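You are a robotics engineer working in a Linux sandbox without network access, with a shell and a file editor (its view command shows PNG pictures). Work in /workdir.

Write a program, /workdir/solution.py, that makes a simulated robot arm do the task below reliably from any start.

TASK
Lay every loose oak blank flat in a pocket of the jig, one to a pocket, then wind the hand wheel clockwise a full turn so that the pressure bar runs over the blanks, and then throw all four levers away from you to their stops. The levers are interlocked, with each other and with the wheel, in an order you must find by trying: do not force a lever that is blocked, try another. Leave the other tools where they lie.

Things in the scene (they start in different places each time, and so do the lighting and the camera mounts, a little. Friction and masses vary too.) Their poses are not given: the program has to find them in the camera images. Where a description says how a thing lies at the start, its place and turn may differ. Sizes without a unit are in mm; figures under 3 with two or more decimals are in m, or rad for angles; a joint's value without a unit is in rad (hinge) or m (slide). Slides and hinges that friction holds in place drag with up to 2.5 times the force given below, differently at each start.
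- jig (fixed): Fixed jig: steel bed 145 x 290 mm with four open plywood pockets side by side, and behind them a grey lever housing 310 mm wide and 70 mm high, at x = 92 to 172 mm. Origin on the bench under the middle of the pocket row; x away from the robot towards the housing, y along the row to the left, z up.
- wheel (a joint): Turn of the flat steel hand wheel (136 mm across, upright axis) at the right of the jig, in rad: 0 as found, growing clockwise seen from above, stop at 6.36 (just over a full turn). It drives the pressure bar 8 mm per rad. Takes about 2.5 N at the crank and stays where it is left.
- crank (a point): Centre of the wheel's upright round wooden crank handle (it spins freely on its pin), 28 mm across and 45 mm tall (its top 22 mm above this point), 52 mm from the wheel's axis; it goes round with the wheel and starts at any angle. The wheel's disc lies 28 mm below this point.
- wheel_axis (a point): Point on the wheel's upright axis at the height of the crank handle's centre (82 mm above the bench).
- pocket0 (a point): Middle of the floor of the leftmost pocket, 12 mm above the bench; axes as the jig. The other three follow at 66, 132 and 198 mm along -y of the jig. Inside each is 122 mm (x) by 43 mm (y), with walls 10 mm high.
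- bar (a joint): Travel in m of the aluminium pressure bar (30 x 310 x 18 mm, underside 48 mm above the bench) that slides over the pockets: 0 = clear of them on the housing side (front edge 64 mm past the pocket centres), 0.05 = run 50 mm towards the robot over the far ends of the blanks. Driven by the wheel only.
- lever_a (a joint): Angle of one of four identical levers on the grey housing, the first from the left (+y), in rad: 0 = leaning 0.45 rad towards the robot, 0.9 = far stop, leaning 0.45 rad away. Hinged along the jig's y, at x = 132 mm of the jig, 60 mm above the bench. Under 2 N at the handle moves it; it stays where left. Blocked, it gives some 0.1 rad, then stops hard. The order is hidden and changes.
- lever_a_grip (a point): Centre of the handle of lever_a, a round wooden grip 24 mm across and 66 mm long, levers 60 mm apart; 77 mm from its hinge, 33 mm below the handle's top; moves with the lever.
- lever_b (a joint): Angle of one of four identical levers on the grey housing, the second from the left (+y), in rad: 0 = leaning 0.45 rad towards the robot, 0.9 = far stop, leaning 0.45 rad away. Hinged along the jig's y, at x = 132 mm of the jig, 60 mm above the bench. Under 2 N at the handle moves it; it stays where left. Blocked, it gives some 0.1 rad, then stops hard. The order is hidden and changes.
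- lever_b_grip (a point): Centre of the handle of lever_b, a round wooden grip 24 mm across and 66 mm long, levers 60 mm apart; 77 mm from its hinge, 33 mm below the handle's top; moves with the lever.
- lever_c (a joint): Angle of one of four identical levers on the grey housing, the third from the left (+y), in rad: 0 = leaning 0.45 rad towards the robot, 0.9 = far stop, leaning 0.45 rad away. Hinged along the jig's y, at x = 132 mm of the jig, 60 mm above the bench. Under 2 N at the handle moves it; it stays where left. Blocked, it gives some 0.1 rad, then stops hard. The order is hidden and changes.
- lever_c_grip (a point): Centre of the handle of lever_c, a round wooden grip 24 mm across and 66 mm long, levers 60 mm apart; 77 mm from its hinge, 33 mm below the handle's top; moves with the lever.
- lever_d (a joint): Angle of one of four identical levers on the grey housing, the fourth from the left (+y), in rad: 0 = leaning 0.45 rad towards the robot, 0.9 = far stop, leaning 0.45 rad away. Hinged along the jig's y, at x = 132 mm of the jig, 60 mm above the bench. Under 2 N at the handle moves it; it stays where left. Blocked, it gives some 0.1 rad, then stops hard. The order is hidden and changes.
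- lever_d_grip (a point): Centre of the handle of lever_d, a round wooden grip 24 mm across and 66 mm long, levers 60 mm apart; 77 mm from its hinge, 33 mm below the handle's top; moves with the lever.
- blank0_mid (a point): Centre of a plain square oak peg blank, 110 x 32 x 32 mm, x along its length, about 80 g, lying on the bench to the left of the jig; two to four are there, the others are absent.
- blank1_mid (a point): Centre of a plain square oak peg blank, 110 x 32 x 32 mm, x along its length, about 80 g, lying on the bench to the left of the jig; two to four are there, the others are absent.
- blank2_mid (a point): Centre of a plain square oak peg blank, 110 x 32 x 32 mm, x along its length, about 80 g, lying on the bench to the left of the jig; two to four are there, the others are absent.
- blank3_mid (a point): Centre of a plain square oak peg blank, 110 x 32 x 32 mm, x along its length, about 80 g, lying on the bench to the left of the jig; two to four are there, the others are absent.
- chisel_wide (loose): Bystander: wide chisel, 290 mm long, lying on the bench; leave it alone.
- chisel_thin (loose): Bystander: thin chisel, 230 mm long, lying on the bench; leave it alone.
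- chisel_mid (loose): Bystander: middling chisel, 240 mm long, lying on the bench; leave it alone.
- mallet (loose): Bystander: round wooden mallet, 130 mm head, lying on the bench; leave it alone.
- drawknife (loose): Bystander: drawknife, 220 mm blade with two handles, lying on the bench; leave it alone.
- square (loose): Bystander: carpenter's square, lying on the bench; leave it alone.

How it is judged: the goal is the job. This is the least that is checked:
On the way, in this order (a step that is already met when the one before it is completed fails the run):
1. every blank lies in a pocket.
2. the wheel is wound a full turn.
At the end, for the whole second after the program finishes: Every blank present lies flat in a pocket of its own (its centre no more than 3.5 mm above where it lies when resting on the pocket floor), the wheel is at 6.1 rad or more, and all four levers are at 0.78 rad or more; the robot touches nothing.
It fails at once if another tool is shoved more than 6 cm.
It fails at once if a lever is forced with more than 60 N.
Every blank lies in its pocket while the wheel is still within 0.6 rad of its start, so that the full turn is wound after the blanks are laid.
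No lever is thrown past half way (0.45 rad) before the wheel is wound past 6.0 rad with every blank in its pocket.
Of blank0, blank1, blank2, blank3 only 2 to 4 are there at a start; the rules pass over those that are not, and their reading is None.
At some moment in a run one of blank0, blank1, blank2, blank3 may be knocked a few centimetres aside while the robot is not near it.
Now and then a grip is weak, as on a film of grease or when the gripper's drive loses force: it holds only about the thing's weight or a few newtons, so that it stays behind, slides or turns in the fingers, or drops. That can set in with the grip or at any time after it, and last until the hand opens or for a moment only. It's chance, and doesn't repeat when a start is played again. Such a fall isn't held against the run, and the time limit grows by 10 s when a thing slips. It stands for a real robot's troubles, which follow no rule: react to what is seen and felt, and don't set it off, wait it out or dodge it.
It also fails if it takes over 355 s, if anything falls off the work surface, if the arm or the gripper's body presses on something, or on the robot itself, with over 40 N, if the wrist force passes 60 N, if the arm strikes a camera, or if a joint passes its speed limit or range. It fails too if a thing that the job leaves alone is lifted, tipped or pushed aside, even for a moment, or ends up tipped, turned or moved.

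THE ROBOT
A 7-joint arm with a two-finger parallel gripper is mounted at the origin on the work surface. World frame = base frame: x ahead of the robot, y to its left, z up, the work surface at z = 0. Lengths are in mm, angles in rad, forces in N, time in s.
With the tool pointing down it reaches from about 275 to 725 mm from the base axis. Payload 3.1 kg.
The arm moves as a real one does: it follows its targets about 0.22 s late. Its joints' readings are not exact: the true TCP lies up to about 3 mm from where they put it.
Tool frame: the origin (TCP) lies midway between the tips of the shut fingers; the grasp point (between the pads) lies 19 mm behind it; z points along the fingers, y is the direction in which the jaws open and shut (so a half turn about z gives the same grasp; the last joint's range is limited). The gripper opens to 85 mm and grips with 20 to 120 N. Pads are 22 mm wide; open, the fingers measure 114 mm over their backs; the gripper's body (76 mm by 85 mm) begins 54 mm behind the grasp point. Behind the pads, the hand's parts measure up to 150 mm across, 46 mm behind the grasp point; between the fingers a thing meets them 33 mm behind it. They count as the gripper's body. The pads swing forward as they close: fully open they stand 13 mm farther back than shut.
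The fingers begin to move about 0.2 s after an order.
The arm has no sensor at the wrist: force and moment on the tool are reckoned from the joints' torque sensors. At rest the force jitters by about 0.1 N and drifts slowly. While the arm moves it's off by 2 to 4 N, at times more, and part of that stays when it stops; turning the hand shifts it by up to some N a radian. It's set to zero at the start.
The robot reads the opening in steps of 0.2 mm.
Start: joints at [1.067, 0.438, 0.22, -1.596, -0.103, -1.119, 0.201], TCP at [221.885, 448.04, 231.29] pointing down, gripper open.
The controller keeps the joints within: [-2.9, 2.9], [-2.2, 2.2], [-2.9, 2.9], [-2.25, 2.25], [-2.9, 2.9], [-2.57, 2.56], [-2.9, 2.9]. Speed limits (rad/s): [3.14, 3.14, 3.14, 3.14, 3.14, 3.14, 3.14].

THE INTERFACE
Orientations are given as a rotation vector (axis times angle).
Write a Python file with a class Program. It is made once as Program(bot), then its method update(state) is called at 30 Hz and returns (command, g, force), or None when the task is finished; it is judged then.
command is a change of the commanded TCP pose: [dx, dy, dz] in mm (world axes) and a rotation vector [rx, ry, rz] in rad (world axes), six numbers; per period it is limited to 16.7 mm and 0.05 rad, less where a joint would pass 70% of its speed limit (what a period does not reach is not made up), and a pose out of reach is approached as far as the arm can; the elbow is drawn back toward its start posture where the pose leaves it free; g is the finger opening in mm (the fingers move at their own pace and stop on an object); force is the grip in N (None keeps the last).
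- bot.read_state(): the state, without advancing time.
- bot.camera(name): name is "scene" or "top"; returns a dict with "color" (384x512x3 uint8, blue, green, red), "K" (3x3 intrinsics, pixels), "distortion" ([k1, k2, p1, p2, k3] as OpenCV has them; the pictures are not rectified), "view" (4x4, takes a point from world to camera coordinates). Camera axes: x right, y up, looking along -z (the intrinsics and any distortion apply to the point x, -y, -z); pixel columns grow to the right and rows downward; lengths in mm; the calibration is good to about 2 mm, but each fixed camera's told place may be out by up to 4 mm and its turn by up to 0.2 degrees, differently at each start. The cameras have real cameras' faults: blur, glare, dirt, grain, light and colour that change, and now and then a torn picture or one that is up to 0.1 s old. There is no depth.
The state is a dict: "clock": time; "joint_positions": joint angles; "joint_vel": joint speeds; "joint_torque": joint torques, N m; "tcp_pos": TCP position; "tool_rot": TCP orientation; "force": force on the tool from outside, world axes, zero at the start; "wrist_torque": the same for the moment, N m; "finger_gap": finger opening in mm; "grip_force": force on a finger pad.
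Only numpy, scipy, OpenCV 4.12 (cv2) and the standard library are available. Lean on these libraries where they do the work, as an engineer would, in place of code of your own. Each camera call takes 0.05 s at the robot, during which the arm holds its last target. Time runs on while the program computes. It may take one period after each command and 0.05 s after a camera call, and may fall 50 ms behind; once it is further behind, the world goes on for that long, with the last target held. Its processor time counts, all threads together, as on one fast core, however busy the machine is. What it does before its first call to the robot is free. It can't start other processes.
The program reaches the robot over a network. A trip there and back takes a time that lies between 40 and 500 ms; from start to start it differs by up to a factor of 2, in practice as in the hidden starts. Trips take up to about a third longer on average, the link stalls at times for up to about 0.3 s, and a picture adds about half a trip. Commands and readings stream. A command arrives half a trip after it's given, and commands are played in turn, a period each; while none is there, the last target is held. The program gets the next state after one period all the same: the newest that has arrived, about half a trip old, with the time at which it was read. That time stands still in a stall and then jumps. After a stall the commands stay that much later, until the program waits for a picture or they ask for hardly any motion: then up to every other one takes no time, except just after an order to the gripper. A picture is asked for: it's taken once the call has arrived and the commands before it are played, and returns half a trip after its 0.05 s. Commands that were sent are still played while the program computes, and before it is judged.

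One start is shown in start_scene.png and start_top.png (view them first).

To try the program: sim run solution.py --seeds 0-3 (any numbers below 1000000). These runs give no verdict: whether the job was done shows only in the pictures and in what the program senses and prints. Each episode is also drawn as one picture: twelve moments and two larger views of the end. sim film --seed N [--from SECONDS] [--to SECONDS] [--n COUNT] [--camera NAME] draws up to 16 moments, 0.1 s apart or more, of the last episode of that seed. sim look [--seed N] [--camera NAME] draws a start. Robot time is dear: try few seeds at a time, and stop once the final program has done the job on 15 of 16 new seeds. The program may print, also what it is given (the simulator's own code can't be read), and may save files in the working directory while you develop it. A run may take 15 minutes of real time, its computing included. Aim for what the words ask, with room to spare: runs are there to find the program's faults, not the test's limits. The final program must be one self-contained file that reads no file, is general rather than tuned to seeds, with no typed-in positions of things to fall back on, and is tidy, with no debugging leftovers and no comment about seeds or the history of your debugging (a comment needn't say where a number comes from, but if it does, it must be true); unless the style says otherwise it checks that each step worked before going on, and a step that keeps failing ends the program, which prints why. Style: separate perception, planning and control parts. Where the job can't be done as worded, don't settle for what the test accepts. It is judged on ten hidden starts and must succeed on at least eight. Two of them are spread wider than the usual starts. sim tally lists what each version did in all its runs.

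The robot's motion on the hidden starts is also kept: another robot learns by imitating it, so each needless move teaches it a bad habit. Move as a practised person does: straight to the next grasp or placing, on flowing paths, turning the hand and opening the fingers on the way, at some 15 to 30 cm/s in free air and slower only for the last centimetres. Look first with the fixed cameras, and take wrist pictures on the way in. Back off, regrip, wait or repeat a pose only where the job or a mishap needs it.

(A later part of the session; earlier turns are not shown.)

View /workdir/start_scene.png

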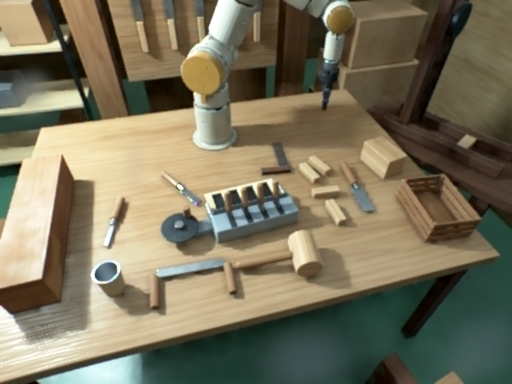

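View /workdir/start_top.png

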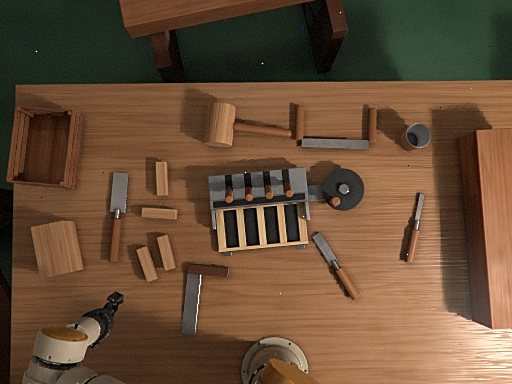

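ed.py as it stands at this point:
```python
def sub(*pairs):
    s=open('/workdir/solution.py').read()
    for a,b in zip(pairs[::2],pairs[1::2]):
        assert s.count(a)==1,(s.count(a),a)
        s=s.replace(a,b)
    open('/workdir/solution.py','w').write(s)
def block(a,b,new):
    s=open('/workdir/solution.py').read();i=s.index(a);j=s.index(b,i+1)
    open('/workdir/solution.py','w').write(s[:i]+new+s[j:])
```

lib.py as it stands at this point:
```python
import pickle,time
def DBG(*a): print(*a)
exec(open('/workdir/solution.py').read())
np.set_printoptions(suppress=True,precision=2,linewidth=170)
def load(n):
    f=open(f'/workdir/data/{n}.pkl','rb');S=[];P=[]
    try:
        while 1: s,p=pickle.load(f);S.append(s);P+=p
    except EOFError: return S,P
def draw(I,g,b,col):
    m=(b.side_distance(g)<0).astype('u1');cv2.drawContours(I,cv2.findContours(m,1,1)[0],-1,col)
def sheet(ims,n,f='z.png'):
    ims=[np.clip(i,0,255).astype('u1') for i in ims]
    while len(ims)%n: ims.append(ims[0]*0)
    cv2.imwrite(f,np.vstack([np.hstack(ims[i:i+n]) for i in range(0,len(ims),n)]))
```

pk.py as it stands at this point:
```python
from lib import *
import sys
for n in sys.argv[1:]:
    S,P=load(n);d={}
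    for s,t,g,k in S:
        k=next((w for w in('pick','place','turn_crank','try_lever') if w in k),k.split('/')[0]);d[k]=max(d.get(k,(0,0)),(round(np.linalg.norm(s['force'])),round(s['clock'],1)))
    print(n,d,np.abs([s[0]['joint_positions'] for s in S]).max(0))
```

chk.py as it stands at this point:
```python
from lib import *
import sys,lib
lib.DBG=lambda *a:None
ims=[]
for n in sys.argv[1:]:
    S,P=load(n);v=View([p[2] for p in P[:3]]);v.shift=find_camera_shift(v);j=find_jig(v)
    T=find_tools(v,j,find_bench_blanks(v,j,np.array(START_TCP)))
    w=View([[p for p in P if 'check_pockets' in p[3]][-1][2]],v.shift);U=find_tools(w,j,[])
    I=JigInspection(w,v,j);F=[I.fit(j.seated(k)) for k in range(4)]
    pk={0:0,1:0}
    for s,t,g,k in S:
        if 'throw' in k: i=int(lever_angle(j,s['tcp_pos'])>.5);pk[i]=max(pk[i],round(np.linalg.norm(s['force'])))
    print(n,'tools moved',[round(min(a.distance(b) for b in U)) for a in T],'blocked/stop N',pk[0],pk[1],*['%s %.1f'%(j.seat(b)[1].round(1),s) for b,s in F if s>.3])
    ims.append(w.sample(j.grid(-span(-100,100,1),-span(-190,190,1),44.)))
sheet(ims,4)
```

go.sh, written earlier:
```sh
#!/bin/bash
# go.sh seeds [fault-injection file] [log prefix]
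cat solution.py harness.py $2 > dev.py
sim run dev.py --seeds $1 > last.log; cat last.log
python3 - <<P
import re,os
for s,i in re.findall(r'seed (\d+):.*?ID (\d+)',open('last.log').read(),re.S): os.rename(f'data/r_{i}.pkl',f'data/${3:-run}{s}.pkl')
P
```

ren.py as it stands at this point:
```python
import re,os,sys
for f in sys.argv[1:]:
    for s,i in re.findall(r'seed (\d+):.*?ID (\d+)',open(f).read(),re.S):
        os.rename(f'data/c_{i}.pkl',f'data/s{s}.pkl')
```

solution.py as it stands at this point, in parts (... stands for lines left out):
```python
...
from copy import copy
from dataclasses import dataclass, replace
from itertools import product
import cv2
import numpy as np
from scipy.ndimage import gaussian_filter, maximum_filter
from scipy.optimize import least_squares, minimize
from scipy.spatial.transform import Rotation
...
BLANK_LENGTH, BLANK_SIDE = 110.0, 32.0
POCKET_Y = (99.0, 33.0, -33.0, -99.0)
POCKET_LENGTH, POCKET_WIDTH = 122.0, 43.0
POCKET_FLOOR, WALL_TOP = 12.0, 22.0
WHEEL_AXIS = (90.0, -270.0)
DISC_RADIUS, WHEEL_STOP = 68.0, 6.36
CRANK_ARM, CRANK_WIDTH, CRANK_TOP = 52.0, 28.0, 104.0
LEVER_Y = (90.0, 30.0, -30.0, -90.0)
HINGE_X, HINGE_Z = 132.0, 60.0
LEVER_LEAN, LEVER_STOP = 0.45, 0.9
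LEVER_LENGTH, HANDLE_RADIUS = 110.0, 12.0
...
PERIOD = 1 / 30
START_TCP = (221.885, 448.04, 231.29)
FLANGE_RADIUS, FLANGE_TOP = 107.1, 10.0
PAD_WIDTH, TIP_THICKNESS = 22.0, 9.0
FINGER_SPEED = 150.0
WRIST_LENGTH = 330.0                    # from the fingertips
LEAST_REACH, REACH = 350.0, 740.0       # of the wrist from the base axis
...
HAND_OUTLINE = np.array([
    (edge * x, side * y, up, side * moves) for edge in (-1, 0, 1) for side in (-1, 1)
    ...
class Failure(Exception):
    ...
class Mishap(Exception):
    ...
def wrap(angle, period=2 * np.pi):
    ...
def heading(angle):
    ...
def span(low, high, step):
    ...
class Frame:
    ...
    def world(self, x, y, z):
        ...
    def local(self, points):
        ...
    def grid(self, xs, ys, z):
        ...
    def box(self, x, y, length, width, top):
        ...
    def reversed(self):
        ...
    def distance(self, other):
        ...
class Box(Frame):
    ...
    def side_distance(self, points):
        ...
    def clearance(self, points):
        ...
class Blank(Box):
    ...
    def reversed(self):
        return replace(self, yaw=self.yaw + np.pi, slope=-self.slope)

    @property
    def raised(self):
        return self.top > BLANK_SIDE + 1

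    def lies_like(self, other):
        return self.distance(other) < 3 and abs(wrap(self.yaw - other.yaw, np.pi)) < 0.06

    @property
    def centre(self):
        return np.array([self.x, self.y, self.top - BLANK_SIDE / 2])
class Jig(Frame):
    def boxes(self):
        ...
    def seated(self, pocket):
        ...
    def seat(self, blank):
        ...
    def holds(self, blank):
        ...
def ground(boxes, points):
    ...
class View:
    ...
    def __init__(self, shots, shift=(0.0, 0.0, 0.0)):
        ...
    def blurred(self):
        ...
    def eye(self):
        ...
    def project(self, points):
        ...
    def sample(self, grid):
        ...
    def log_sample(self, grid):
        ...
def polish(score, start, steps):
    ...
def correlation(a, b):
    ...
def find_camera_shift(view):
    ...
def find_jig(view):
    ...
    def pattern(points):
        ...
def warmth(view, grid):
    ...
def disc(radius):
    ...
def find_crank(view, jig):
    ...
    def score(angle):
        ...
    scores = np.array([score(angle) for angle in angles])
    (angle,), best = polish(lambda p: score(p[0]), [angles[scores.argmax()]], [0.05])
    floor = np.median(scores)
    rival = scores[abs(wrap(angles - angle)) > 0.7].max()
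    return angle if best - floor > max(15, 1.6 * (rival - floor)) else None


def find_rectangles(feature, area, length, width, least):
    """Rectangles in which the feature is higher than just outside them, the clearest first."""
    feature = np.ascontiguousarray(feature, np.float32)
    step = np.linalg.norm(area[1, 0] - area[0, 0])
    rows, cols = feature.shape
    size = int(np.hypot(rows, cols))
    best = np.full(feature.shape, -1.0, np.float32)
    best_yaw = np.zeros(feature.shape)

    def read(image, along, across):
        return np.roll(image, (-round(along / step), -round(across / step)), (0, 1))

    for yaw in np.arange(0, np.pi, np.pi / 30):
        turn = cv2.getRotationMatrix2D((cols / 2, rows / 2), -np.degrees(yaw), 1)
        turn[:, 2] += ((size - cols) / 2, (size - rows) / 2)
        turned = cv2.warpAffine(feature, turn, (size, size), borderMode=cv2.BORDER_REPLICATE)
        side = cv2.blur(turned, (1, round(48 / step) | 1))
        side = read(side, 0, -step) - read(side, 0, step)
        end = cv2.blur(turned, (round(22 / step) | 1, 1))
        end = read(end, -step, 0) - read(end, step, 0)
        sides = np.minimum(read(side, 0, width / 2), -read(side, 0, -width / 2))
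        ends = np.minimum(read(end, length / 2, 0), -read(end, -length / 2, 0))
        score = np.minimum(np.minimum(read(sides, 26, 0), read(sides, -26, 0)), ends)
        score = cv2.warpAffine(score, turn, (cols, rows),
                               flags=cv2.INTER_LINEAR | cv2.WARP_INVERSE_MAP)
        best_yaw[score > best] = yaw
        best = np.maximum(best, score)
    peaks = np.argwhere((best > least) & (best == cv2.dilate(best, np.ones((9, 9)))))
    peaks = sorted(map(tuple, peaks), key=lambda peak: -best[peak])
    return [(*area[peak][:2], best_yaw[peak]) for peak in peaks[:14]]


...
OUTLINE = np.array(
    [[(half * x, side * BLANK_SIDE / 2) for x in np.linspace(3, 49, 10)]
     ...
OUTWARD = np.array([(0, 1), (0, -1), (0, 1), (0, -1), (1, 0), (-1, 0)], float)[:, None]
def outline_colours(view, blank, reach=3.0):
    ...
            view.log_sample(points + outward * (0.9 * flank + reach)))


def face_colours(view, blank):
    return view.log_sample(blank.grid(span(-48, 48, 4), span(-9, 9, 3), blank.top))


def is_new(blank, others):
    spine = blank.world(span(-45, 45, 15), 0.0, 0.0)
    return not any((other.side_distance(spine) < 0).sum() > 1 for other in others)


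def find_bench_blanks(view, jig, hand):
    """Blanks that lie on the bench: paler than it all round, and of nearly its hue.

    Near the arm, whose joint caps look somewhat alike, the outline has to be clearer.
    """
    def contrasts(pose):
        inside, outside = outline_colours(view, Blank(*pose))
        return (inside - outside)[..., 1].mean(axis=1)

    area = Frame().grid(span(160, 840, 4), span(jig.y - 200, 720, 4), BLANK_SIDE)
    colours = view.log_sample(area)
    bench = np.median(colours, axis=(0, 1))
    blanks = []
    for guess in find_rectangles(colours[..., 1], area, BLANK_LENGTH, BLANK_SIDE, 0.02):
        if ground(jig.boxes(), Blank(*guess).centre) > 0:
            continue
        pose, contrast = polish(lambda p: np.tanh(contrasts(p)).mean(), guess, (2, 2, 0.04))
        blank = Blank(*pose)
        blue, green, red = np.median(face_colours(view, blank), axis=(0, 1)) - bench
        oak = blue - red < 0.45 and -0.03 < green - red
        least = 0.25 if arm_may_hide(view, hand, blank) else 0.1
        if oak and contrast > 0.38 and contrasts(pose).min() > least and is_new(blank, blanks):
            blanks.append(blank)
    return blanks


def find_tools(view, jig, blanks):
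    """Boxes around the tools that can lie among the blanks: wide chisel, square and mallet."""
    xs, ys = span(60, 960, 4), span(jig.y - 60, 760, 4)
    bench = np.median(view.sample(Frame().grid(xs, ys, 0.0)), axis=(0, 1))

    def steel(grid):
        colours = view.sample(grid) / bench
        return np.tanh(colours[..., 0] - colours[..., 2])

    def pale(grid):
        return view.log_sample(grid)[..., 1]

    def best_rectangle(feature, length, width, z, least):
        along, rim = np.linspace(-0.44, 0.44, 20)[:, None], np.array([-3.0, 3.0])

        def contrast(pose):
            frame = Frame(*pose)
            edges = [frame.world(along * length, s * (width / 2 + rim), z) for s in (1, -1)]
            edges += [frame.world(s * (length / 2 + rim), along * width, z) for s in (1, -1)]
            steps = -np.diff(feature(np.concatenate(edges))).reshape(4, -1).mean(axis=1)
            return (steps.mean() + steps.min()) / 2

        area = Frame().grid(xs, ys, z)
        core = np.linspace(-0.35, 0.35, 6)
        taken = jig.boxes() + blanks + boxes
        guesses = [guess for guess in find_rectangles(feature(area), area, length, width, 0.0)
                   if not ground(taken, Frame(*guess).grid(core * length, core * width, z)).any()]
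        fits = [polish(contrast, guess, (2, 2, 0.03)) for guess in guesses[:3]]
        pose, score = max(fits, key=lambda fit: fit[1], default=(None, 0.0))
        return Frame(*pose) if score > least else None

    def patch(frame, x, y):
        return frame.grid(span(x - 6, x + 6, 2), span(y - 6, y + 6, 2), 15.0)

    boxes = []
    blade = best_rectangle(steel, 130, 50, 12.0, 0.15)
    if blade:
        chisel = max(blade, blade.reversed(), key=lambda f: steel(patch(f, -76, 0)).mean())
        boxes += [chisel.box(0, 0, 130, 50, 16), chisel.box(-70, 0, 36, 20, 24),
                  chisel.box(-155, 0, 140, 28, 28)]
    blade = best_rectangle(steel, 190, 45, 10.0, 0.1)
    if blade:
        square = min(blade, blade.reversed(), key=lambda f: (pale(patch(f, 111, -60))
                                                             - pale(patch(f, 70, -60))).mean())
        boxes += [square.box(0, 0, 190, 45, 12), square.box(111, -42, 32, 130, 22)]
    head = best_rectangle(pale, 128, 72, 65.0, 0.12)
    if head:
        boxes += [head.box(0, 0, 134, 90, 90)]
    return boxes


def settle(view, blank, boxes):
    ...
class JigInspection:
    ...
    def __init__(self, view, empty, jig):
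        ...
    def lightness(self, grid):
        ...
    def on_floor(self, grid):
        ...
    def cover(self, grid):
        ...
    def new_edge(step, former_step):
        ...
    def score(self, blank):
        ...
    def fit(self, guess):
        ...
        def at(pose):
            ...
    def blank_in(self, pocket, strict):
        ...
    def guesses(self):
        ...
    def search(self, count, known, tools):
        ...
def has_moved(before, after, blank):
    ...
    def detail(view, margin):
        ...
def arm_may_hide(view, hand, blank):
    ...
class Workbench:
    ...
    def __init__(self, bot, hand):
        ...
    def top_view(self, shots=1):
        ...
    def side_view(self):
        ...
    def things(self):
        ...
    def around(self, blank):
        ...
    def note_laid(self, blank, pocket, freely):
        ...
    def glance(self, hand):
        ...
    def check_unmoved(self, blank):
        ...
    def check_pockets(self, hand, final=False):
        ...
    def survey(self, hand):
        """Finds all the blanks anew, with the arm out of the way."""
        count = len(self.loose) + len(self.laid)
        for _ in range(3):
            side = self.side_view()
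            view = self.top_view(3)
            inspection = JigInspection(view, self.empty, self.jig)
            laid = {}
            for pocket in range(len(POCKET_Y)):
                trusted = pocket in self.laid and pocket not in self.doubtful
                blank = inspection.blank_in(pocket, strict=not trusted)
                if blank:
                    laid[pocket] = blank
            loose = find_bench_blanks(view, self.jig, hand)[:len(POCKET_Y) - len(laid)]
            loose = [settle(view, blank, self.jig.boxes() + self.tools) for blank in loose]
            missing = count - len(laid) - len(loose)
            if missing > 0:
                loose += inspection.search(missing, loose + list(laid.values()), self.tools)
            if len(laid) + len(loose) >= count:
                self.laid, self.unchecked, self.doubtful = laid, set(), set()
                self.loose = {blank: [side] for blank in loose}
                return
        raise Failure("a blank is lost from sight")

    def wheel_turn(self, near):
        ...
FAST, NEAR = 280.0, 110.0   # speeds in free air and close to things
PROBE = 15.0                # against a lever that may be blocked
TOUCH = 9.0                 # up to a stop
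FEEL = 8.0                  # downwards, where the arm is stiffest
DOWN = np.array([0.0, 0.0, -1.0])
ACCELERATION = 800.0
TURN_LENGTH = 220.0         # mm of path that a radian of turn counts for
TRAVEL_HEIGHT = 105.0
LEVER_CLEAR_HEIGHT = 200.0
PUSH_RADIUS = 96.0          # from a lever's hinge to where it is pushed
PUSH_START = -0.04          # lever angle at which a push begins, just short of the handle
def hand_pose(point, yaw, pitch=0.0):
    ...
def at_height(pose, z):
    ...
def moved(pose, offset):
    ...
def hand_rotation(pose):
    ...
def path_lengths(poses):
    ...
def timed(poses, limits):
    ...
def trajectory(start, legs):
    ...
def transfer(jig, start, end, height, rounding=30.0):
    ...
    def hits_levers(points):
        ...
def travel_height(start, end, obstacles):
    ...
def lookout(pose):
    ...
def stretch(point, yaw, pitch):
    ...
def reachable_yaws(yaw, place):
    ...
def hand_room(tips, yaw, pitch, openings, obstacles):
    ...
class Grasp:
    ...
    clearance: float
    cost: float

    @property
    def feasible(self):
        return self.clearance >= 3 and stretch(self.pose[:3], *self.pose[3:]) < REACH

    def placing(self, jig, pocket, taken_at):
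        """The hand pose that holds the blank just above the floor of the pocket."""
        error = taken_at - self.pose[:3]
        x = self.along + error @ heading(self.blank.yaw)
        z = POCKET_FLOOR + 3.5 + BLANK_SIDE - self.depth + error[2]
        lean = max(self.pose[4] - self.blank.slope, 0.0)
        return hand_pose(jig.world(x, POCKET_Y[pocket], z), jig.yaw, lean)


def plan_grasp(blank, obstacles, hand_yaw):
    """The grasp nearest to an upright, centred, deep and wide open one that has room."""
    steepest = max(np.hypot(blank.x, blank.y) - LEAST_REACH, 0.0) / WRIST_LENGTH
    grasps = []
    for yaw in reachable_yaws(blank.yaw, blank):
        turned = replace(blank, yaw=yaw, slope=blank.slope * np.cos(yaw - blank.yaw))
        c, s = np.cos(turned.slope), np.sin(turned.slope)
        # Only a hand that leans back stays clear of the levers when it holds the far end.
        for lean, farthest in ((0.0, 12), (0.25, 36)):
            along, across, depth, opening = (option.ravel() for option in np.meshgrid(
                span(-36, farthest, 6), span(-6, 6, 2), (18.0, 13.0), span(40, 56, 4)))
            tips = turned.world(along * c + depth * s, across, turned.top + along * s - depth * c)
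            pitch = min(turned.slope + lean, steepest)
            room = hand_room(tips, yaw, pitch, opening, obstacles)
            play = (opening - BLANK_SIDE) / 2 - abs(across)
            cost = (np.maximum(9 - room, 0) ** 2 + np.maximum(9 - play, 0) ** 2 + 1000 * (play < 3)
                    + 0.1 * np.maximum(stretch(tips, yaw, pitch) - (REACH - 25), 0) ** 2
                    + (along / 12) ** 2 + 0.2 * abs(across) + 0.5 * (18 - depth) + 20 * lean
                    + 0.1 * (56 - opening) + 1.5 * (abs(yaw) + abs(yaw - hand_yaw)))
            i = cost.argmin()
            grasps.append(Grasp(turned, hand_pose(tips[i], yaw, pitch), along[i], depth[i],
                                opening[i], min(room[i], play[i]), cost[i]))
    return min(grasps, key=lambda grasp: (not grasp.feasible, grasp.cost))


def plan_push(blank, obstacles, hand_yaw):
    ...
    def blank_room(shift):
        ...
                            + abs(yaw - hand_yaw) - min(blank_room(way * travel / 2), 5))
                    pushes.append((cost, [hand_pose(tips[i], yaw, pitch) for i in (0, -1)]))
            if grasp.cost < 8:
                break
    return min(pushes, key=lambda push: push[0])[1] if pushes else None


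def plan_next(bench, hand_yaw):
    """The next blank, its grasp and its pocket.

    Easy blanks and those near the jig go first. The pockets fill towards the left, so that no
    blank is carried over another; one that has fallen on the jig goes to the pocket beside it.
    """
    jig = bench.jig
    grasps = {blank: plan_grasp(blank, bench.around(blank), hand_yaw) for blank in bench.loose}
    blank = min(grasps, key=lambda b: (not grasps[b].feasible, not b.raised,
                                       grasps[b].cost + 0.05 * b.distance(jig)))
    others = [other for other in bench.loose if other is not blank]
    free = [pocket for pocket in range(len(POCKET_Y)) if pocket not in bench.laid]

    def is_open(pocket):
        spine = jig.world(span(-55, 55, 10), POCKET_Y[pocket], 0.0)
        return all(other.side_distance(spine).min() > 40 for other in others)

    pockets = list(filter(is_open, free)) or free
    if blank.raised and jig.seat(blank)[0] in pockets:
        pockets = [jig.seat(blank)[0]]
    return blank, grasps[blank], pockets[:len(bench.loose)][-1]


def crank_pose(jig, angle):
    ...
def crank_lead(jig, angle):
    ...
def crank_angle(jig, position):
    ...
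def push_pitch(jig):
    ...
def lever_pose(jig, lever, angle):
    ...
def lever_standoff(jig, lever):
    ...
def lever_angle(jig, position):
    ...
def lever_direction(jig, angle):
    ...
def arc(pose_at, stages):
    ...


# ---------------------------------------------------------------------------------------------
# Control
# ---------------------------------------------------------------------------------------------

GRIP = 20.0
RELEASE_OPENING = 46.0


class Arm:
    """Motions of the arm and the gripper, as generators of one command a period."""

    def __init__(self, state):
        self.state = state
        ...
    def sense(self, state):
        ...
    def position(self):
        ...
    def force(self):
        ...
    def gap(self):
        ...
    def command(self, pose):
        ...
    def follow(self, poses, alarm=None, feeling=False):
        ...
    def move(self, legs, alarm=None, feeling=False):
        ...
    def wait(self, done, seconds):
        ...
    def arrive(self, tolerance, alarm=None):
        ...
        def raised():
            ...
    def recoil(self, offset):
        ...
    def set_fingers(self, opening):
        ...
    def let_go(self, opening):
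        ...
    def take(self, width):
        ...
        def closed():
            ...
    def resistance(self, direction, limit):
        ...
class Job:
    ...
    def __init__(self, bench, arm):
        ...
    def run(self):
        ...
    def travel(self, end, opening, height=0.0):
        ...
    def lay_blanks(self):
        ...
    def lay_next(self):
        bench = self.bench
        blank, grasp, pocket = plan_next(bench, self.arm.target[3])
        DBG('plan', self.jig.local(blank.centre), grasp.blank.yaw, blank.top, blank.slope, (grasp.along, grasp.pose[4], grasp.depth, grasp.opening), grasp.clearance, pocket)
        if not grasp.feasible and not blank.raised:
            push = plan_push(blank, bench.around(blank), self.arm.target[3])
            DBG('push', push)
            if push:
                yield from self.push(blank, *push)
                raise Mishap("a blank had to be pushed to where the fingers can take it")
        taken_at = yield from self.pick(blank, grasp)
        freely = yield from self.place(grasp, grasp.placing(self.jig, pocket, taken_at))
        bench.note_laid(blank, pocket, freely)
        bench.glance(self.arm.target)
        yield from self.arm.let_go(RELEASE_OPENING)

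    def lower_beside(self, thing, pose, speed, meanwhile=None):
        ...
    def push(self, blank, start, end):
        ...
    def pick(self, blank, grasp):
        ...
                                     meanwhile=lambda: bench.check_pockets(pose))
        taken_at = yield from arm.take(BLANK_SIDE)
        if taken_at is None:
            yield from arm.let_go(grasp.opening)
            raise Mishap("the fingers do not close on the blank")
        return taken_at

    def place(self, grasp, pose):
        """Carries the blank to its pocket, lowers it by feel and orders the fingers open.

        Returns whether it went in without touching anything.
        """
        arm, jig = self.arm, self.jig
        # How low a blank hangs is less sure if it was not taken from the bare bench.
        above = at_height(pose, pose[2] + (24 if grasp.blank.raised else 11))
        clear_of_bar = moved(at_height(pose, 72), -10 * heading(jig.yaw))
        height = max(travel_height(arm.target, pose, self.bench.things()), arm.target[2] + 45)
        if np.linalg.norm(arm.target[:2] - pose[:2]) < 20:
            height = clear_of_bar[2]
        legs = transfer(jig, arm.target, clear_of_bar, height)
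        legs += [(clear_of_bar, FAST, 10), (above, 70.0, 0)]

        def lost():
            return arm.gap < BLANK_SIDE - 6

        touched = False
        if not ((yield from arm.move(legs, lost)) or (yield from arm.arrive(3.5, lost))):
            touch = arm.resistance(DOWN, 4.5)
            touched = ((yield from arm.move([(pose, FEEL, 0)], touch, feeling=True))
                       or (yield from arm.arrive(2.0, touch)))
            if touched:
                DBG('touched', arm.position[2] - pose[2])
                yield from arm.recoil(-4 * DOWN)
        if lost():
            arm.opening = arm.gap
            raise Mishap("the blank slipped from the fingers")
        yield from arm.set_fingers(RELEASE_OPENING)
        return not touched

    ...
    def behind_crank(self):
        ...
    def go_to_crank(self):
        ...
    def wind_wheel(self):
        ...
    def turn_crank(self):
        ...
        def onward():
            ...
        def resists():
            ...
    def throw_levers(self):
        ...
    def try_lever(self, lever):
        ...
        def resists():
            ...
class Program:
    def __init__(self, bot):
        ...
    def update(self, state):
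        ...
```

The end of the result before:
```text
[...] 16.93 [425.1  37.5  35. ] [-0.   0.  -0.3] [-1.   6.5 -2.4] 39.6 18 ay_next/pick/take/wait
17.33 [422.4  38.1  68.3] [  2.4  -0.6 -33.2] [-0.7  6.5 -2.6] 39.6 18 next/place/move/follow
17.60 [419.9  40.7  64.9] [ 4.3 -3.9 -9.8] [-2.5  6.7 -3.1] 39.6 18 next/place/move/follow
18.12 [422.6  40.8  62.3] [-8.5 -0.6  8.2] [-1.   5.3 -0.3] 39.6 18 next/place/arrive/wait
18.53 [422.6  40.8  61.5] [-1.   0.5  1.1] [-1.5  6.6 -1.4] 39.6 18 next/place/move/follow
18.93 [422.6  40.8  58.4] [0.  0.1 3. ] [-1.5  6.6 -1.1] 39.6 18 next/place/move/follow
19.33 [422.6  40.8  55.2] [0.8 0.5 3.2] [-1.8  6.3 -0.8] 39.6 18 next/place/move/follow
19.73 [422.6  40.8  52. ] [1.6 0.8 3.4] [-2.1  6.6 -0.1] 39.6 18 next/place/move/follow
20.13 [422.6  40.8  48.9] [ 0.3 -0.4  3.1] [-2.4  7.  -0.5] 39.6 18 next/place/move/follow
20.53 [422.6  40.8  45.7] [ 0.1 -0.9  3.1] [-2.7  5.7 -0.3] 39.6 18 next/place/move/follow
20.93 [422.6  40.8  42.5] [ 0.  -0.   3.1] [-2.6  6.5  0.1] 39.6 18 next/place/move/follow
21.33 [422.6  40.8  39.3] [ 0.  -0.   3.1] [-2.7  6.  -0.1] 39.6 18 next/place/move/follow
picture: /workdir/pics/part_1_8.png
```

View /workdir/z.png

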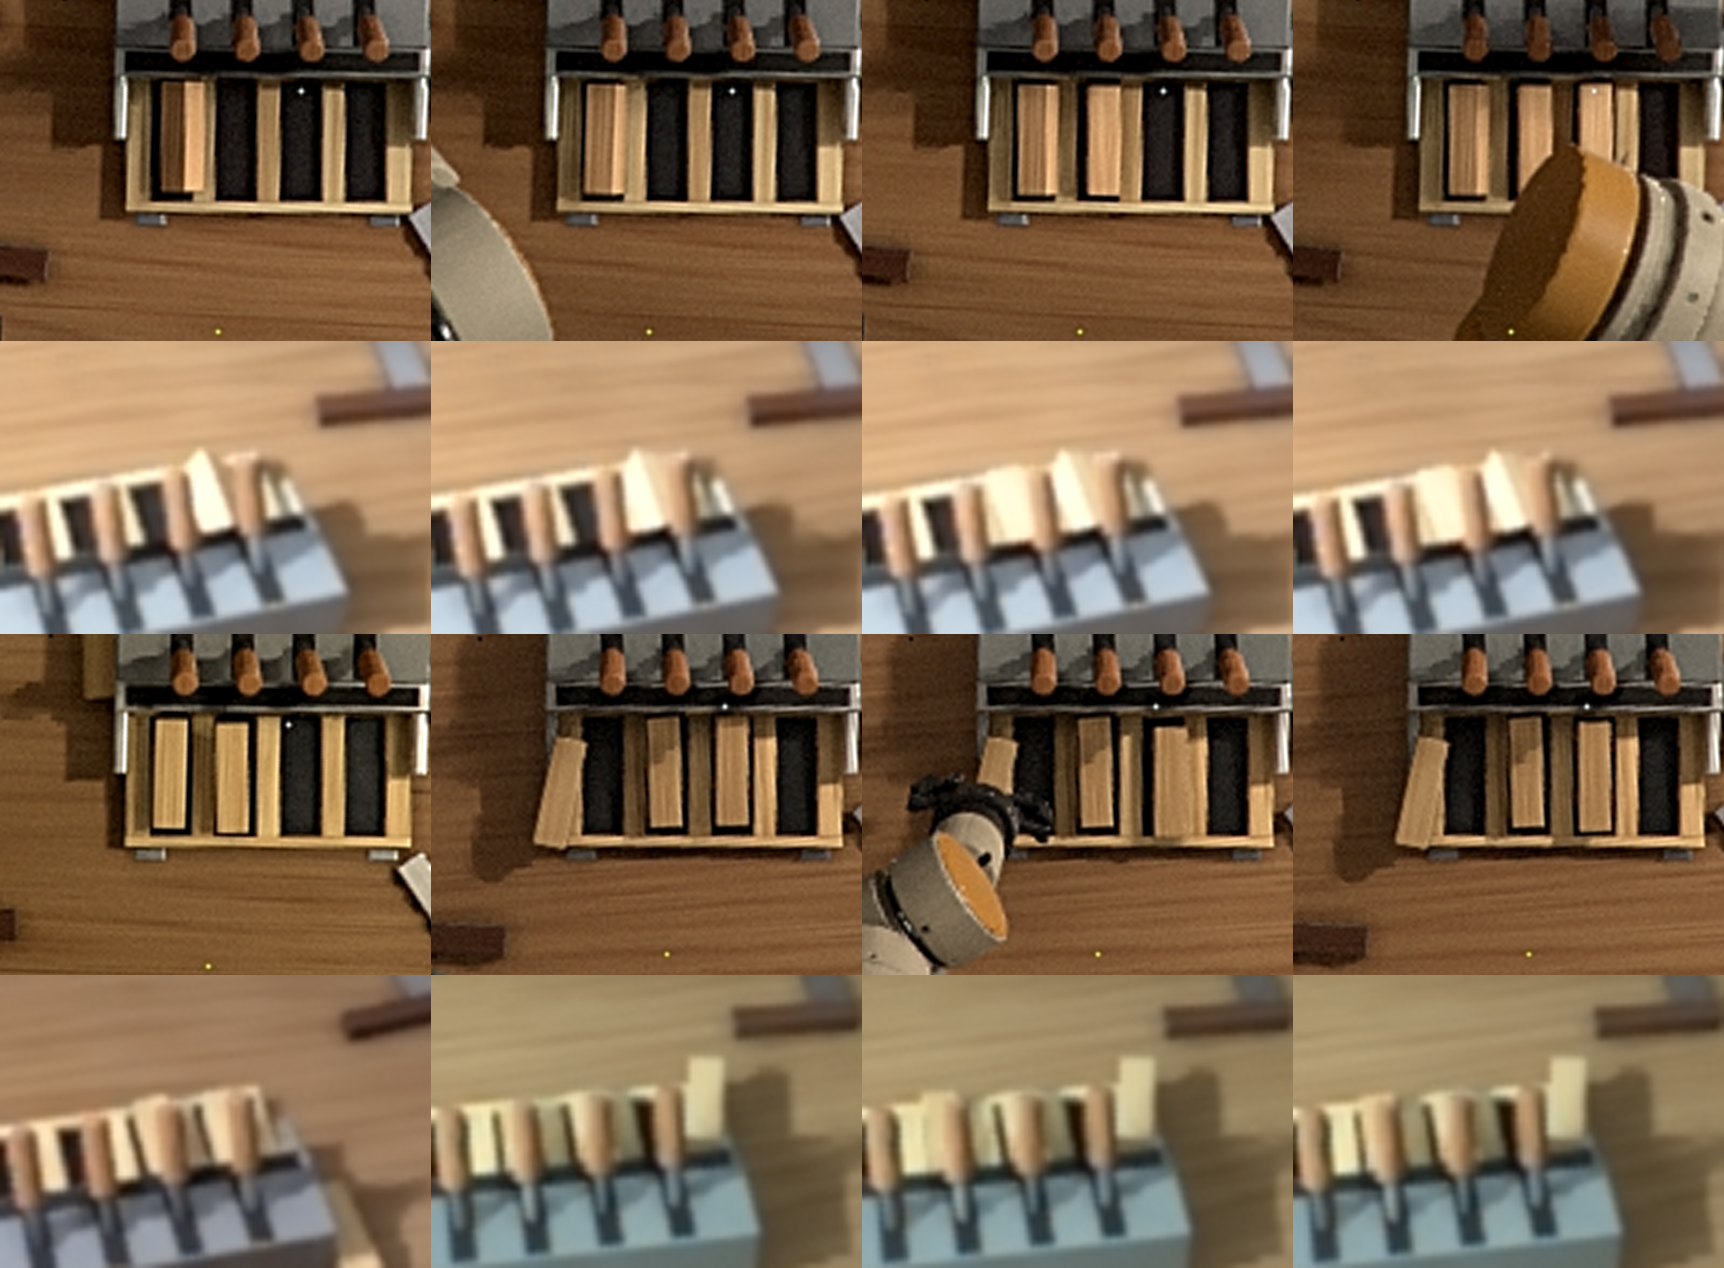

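```bash
cd /workdir; python3 - <<'E'
from ed import *
sub('def find_rectangles(feature, area, length, width, least):\n    """Rectangles in which the feature is higher than just outside them, the clearest first."""',
'''def find_rectangles(feature, area, length, width, least, spare=0):
    """Rectangles in which the feature is higher than just outside them, the clearest first.

    Of six stretches of the outline, all but the spare ones must show.
    """''')
block('        sides = np.minimum(read','        score = cv2.warpAffine','''        stretches = [s * read(side, x, s * width / 2) for s in (1, -1) for x in (26, -26)]
        stretches += [s * read(end, s * length / 2, 0) for s in (1, -1)]
        score = np.sort(stretches, axis=0)[spare] if spare else np.min(stretches, axis=0)
''')
sub('''        blue, green, red = np.median(face_colours(view, blank), axis=(0, 1)) - bench
        oak = blue - red < 0.45 and -0.03 < green - red
''','','if oak and contrast > 0.38 and contrasts(pose).min() > least and is_new(blank, blanks):','if (contrast > 0.38 and contrasts(view, pose).min() > least\n                and is_oak(view, blank, bench) and is_new(blank, blanks)):',
'''    def contrasts(pose):
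        inside, outside = outline_colours(view, Blank(*pose))
        return (inside - outside)[..., 1].mean(axis=1)

''','','np.tanh(contrasts(p))','np.tanh(contrasts(view, p))',
'def is_new(','''def contrasts(view, pose):
    """How much paler a blank on the bench is than what lies beside each stretch of its outline."""
    inside, outside = outline_colours(view, Blank(*pose))
    return (inside - outside)[..., 1].mean(axis=1)


def is_oak(view, blank, bench):
    blue, green, red = np.median(face_colours(view, blank), axis=(0, 1)) - bench
    return blue - red < 0.45 and green - red > -0.03


def is_new(''',
'def find_tools(','''def find_crowded_blank(view, former, others):
    """A blank near its former place whose outline is partly lost against another thing, or None."""
    def score(pose):
        unevenness = face_colours(view, Blank(*pose))[..., 1].mean(axis=0).std()
        return np.tanh(np.sort(contrasts(view, pose))[2:]).mean() - unevenness

    area = Frame(former.x, former.y).grid(span(-180, 180, 4), span(-180, 180, 4), BLANK_SIDE)
    colours = view.log_sample(area)
    bench = np.median(colours[ground(others, area) == 0], axis=0)
    guesses = find_rectangles(colours[..., 1], area, BLANK_LENGTH, BLANK_SIDE, 0.1, spare=2,
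                              where=ground(others, area) == 0)
    fits = [polish(score, guess, (2, 2, 0.04)) for guess in guesses]
    for pose, value in sorted(fits, key=lambda fit: -fit[1]):
        blank, stretches = Blank(*pose), contrasts(view, pose)
        if (value > 0.38 and np.sort(stretches)[2] > 0.2 and stretches[4:].max() > 0.2
                and is_oak(view, blank, bench) and is_new(blank, others)):
            return blank
    return None


def find_tools(''','spare=0):','spare=0, where=True):','    peaks = np.argwhere((best > least)','    best = np.where(where, best, -1.0)\n    peaks = np.argwhere((best > least)',
'''            missing = count - len(laid)''','''            for former in self.loose:
                if len(laid) + len(loose) < count and not any(map(former.lies_like, loose)):
                    blank = find_crowded_blank(view, former, self.jig.boxes() + self.tools + loose)
                    loose += [blank] if blank else []
            missing = count - len(laid)''',
'''    def lies_like''','''    @property
    def perched(self):
        """Whether it rests on something above the pockets' walls, at an unsure height."""
        return self.top > WALL_TOP + BLANK_SIDE + 2

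    def lies_like''',
'''    grasps = []
    for yaw in reach''','''    deepest = 27.0 if blank.perched else 18.0
    ample = 5.0 if blank.raised else 9.0
    grasps = []
    for yaw in reach''','(18.0, 13.0)','(deepest, deepest - 5)','(np.maximum(9 - room, 0) ** 2 + np.maximum(9 - play, 0) ** 2 + 1000 * (play < 3)','(np.maximum(ample - room, 0) ** 2 + np.maximum(9 - play, 0) ** 2',
'+ (along / 12) ** 2 + 0.2 * abs(across) + 0.5 * (18 - depth) + 20 * lean','+ 1000 * (play < 3) + 20 * lean\n                    + (along / 12) ** 2 + 0.2 * abs(across) + 0.5 * (deepest - depth)',
'''    def placing(self, jig, pocket, taken_at):
        """The hand pose that holds the blank just above the floor of the pocket."""''','''    def placing(self, goal, taken_at):
        """The hand pose that holds the blank just above where it is to lie."""''','POCKET_FLOOR + 3.5 + BLANK_SIDE - self.depth','goal.top + 3.5 - self.depth',
'jig.world(x, POCKET_Y[pocket], z), jig.yaw, lean','goal.world(x, 0.0, z), goal.yaw, lean',
'def plan_next(','''def plan_parking(jig, obstacles):
    """A free place on the bench near the jig, for a blank that has to be taken anew."""
    def cost(spot):
        outline = spot.grid(span(-55, 55, 22), span(-16, 16, 32), 0.0)
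        room = min(box.side_distance(outline).min() for box in obstacles)
        return spot.distance(jig) - 20 * min(room, 45)

    places = jig.grid(span(-30, 90, 30), span(230, 380, 30), 0.0).reshape(-1, 3)
    return min((Blank(x, y, jig.yaw) for x, y, _ in places), key=cost)


def plan_next(''',
'''        freely = yield from self.place(grasp, grasp.placing(self.jig, pocket, taken_at))
        bench.note_laid(blank, pocket, freely)''','''        if blank.perched or self.arm.gap > BLANK_SIDE + 2:
            yield from self.place(grasp, plan_parking(self.jig, bench.around(blank)), taken_at)
            yield from self.arm.let_go(self.arm.opening)
            raise Mishap("a blank that was held askew has been put down on the bench")
        freely = yield from self.place(grasp, self.jig.seated(pocket), taken_at)
        bench.note_laid(blank, pocket, freely and not blank.raised)''',
'''    def place(self, grasp, pose):
        """Carries the blank to its pocket,''','''    def place(self, grasp, goal, taken_at):
        """Carries the blank to its goal,''','        # How low a blank','        pose = grasp.placing(goal, taken_at)\n        # How low a blank',
'arm.set_fingers(RELEASE_OPENING)','arm.set_fingers(arm.gap + 14)','self.arm.let_go(RELEASE_OPENING)','self.arm.let_go(self.arm.opening)','\nRELEASE_OPENING = 46.0','',
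'arm.target[2] + 45)','arm.target[2] + 55)')
E
cat > t10.py <<'E'
from lib import *
S,P=load('dr24');v=View([p[2] for p in P[:3]]);v.shift=find_camera_shift(v);j=find_jig(v);B=find_bench_blanks(v,j,np.array(START_TCP));T=find_tools(v,j,B)
w=View([p[2] for p in P[-3:]],v.shift)
for b in B:
    c=find_crowded_blank(w,b,j.boxes()+T);print(np.array(j.local(b.centre)),b.yaw,c and (np.array(j.local(c.centre)),c.yaw,contrasts(w,(c.x,c.y,c.yaw))))
k=n=0
for s in range(30):
    d=pickle.load(open(f'data/s{s}.pkl','rb'));v=View(d['top']);v.shift=find_camera_shift(v);j=find_jig(v);B=find_bench_blanks(v,j,np.array(START_TCP));O=j.boxes()+find_tools(v,j,B)
    for b in B:
        c=find_crowded_blank(v,b,O+B);n+=1
        if c: print('false',s,round(c.x),round(c.y),contrasts(v,(c.x,c.y,c.yaw)))
        c=find_crowded_blank(v,b,O+[o for o in B if o is not b]);k+=bool(c and c.distance(b)<4)
print(k,n)
E
python3 t10.py
```

```text
[ 86.37 431.94] 1.7075758661777083 None
[-26.64 312.97] 2.3630649363950034 (array([133.48, 172.01]), np.float64(0.056961402874419496), array([ 1.06,  0.34,  0.83, -0.26,  0.74,  1.64], dtype=float32))
[127.69 213.13] 2.9906733317075145 (array([133.47, 172.02]), np.float64(0.05611688244702231), array([ 1.06,  0.34,  0.83, -0.26,  0.74,  1.63], dtype=float32))
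false 14 385 243 [-0.05  0.62  0.01  0.35  0.26  0.6 ]
false 14 385 243 [-0.05  0.62  0.01  0.34  0.26  0.62]
false 26 419 211 [0.01 0.83 0.02 0.2  0.48 0.66]
81 85
```

```bash
cd /workdir; python3 - <<'E'
from ed import *
sub('''        if (value > 0.38 and np.sort(stretches)[2] > 0.2 and stretches[4:].max() > 0.2
                and is_oak''','''        pale = np.median(face_colours(view, blank)[..., 1]) > bench[1] + 0.2
        touching = ground(others, blank.grid(span(-60, 60, 10), span(-21, 21, 21), 0.0)).any()
        if (value > 0.45 and np.sort(stretches)[2] > 0.2 and stretches[4:].max() > 0.2
                and (pale or touching) and is_oak''')
E
python3 t10.py; ./go.sh 8,24,28,5 f_drop.py dr | grep -v -e printed -e ID -e 'lever [0-3]' | sed 's/[()]//g;s/5.55e-16/0/g'; python3 pk.py dr{8,24,28,5}; python3 chk.py dr{8,24,28,5}
```

```text
[ 86.37 431.94] 1.7075758661777083 None
[-26.64 312.97] 2.3630649363950034 (array([133.48, 172.01]), np.float64(0.056961402874419496), array([ 1.06,  0.34,  0.83, -0.26,  0.74,  1.64], dtype=float32))
[127.69 213.13] 2.9906733317075145 (array([133.47, 172.02]), np.float64(0.05611688244702231), array([ 1.06,  0.34,  0.83, -0.26,  0.74,  1.63], dtype=float32))
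false 26 419 211 [0.01 0.83 0.02 0.2  0.48 0.66]
81 85
seed 8: ran 137.69 s, 4.48 s of it while the program computed
  peaks forces smoothed over 0.04 s; joint_speed as a share of its limit: {'wrist_N': 28.98, 'joint_speed': 0.41}
    0.0 plan -5.74, 336.81 -0.39 32.0 0.0 0.0, 0.0, 18.0, 56.0 12.0 2
    6.3 DROP
    Looking again: the blank slipped from the fingers.
    8.9 pocket 0 [ 2.34 -1.53] -0.00 0.67
    8.9 on jig 0, array[ 2.57, -1.48] -0.00 0.66
    8.9 plan 2.58, 97.47 0.04 44.00 0 0.0, 0, 18.0, 56.0 6.00 0
    Looking again: a blank that was held askew has been put down on the bench.
    25.5 plan 2.18, 224.98 0.08 32.00 0 0.0, 0, 18.0, 56.0 12.0 2
    30.8 DROP
    Looking again: the blank slipped from the fingers.
    33.4 on jig 0, array[-0.81, -1.76] -0.00 1.25
    33.4 plan -0.74, 97.28 0.05 44.00 0 0.0, 0, 18.0, 56.0 6.00 0
    Looking again: a blank that was held askew has been put down on the bench.
    50.1 plan -1.24, 225.13 0.04 32.00 0 0.0, 0, 18.0, 56.0 12.0 2
    55.4 DROP
    Looking again: the blank slipped from the fingers.
    58.1 on jig 1, array[-21.24,  23.6 ] -0.21 1.14
    58.1 plan -21.12, 56.83 -0.15 54.00 0 0.0, -0, 18.0, 56.0 12.0 1
    71.7 plan 132.57, 333.89 1.53 32.00 0 0.0, 0, 18.0, 56.0 12.0 2
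    81.1 plan 242.30, 381.48 1.20 32.00 0 0.0, 0.25, 18.0, 56.0 12.0 0
    93.6 pocket 1 [ 3.3  -0.02] 0.00 1.02
    99.1 crank end 6.34 11.16
    Done: 3 blanks laid, wheel wound 6.36 rad, four levers thrown.
seed 24: ran 127.02 s, 4.08 s of it while the program computed
  peaks forces smoothed over 0.04 s; joint_speed as a share of its limit: {'wrist_N': 31.45, 'joint_speed': 0.49}
    0.0 plan -26.63, 312.96 -0.77 32.0 0.0 0.0, 0.0, 18.0, 56.0 12.0 2
    6.8 DROP
    Looking again: the blank slipped from the fingers.
    9.6 pocket 0 [-11.44 -12.77] -0.31 1.26
    9.6 on jig 0, array[-11.89, -12.68] -0.31 1.26
    9.6 plan -11.68, 86.40 -0.28 54.00 0 0.0, -0, 18.0, 56.0 12.0 0
    Looking again: the blank slipped from the fingers.
    20.8 pocket 0 [ -5.29 -26.61] 0.01 0.25
    20.8 on jig 0, array[-11.79, -12.14] -0.28 1.29
    20.8 plan -11.72, 86.81 -0.25 54.00 0 0.0, -0, 18.0, 56.0 12.0 0
    34.8 plan 86.36, 431.79 -1.43 32.00 0 0.0, -0, 18.0, 56.0 12.0 2
    44.0 glance 0 1 0
    44.8 plan 127.95, 213.05 -0.15 32.00 0 -30.0, 0.24, 18.0, 48.0 7.26 1
    46.9 moved? -0.2 0.49
    46.9 moved? -0.18 0.49
    46.9 moved? -0.2 0.45
    46.9 moved? -0.19 0.45
    Looking again: the blank is no longer where it was.
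    49.6 plan 133.57, 172.00 0.05 32.0 0.0 36.0, 0.25, 13.0, 56.0 -17.64 1
    49.6 push [array[503.76,  95.66,  21.  ,  -1.51,   0.3 ], array[561.88, 105.41,  21.  ,  -1.51,   0.3 ]]
    Looking again: a blank had to be pushed to where the fingers can take it.
    62.7 plan 184.09, 170.42 -0.11 32.00 0 36.0, 0.24, 13.0, 56.0 9.48 1
    68.8 DROP
    Looking again: the blank slipped from the fingers.
    72.1 plan 182.32, 170.90 -0.10 32.00 0 36.0, 0.24, 13.0, 56.0 9.48 1
    86.2 pocket 1 [3.03 0.15] 0.00 1.18
    92.5 crank end 6.41 11.18
    Done: 3 blanks laid, wheel wound 6.38 rad, four levers thrown.
seed 28: ran 90.33 s, 1.64 s of it while the program computed
  peaks forces smoothed over 0.04 s; joint_speed as a share of its limit: {'wrist_N': 26.7, 'joint_speed': 0.4}
    0.0 plan 32.35, 417.97 -0.35 32.0 0.0 0.0, 0.0, 18.0, 56.0 12.0 2
    6.5 DROP
    Looking again: the blank slipped from the fingers.
    9.2 plan 83.82, 503.22 -0.63 32.00 0 0.0, -0, 18.0, 56.0 12.0 2
    19.5 plan -18.15, 537.52 -0.76 32.00 0 0.0, -0, 18.0, 56.0 12.0 0
    26.1 DROP
    Looking again: the blank slipped from the fingers.
    28.5 on jig 0, array[-21.32,  38.72] -0.23 0.92
    28.5 plan -21.27, 137.56 -0.30 54.00 0 0.0, -0, 18.0, 56.0 8.76 0
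    35.5 pocket 2 [-4.43 -2.18] -0.02 1.12
    44.1 pocket 2 [-3.69 -1.77] -0.02 0.82
    50.3 crank end 6.40 11.07
    Done: 3 blanks laid, wheel wound 6.35 rad, four levers thrown.
seed 5: stopped at 85.30 s: the force at the wrist passed 60 N 85.3 s, 3.26 s of it while the program computed
  peaks forces smoothed over 0.04 s; joint_speed as a share of its limit: {'wrist_N': 61.39, 'joint_speed': 0.43}
    0.0 plan -87.81, 341.51 -0.27 32.0 0.0 0.0, 0.0, 18.0, 56.0 12.0 3
    6.3 DROP
    Looking again: the blank slipped from the fingers.
    9.3 on jig 0, array[-38.16,  22.42] -0.18 1.11
    9.3 plan -38.15, 121.51 -0.22 54.00 0 0.0, -0, 18.0, 56.0 12.0 0
    22.9 plan 95.36, 376.62 -0.39 32.00 0 0.0, -0, 18.0, 56.0 12.0 3
    28.2 DROP
    Looking again: the blank slipped from the fingers.
    31.0 plan 10.10, 185.51 -0.23 32.00 0 -30.0, -0, 13.0, 52.0 7.87 3
    40.2 plan -106.85, 450.62 0.57 32.00 0 0.0, 0, 18.0, 56.0 12.0 2
    46.5 DROP
    Looking again: the blank slipped from the fingers.
    49.1 plan -58.11, 193.96 0.05 32.00 0 6.0, 0, 18.0, 52.0 8.17 2
    58.4 plan -14.47, 554.41 -1.31 32.00 0 0.0, -0, 18.0, 56.0 12.0 1
    62.4 pocket 2 [ 0.85 -6.26] 0.03 1.09
    62.4 pocket 2 [ 0.89 -7.13] 0.05 1.10
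    Looking again: a blank is not seen in its pocket.
    65.2 pocket 2 [ 0.9  -7.12] 0.04 1.10
    65.2 on jig 2, array[ 0.94, -6.6 ] 0.04 1.10
    65.2 plan 0.70, -38.76 -0.04 44.00 0 0.0, 0, 18.0, 52.0 4.28 2
    73.2 pocket 0 [0.01 1.6 ] 0.00 0.70
    73.2 pocket 3 [ 0.41 -0.32] 0.02 0.56
    Looking again: the blank slipped from the fingers.
    76.9 pocket 2 [ 0.81 -4.11] -0.01 1.12
    76.9 plan -14.57, 554.36 -1.31 32.00 0 0.0, -0, 18.0, 56.0 12.0 2
seed 5 drawn, picture: /workdir/pics/film_72_5.png
seed 8 drawn, picture: /workdir/pics/film_72_8.png
seed 24 drawn, picture: /workdir/pics/film_72_24.png
seed 28 drawn, picture: /workdir/pics/film_72_28.png
4 run
dr8 {'pick': (10, 61.6), 'place': (20, 29.9), 'lay_blanks': (10, 92.2), 'turn_crank': (15, 99.2), 'wind_wheel': (15, 99.4), 'throw_levers': (32, 135.7), 'try_lever': (23, 107.1), '': (6, 136.2)} [1.07 1.07 0.57 2.15 0.45 1.43 1.12]
dr24 {'pick': (6, 64.6), 'place': (19, 39.0), 'lay_blanks': (8, 61.3), 'turn_crank': (16, 92.5), 'wind_wheel': (17, 92.8), 'throw_levers': (34, 110.9), 'try_lever': (19, 110.7), '': (4, 125.5)} [1.07 1.04 0.41 2.17 0.44 1.3  2.28]
dr28 {'pick': (6, 12.7), 'place': (16, 24.3), 'lay_blanks': (6, 7.2), 'turn_crank': (14, 50.3), 'wind_wheel': (14, 50.5), 'throw_levers': (31, 88.3), 'try_lever': (19, 58.5), '': (2, 88.9)} [1.07 1.14 0.42 2.17 0.39 1.26 1.83]
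dr5 {'pick': (8, 80.8), 'place': (57, 85.2), 'lay_blanks': (8, 65.1)} [1.07 1.07 0.29 2.17 0.27 1.18 2.31]
dr8 tools moved [0, 0, 0, 0, 0, 0] blocked/stop N 26 32 [0.  0.2] 1.5 [ 3.3 -0. ] 1.0 [ 2.  -0.2] 1.3
dr24 tools moved [0, 0, 0, 0, 0, 0] blocked/stop N 22 34 [1.3 0.5] 1.5 [3.  0.2] 1.2 [1.3 0.4] 1.1
dr28 tools moved [0, 1, 2, 0, 1, 0] blocked/stop N 22 31 [0.2 0.2] 1.4 [0.1 1.7] 1.5 [-3.7 -1.8] 0.8
dr5 tools moved [0, 1, 1, 0, 0, 3] blocked/stop N 0 0 [-0.6 -0.5] 1.7 [ 0.8 -3.9] 1.1 [-0.4 -0.6] 1.5
```

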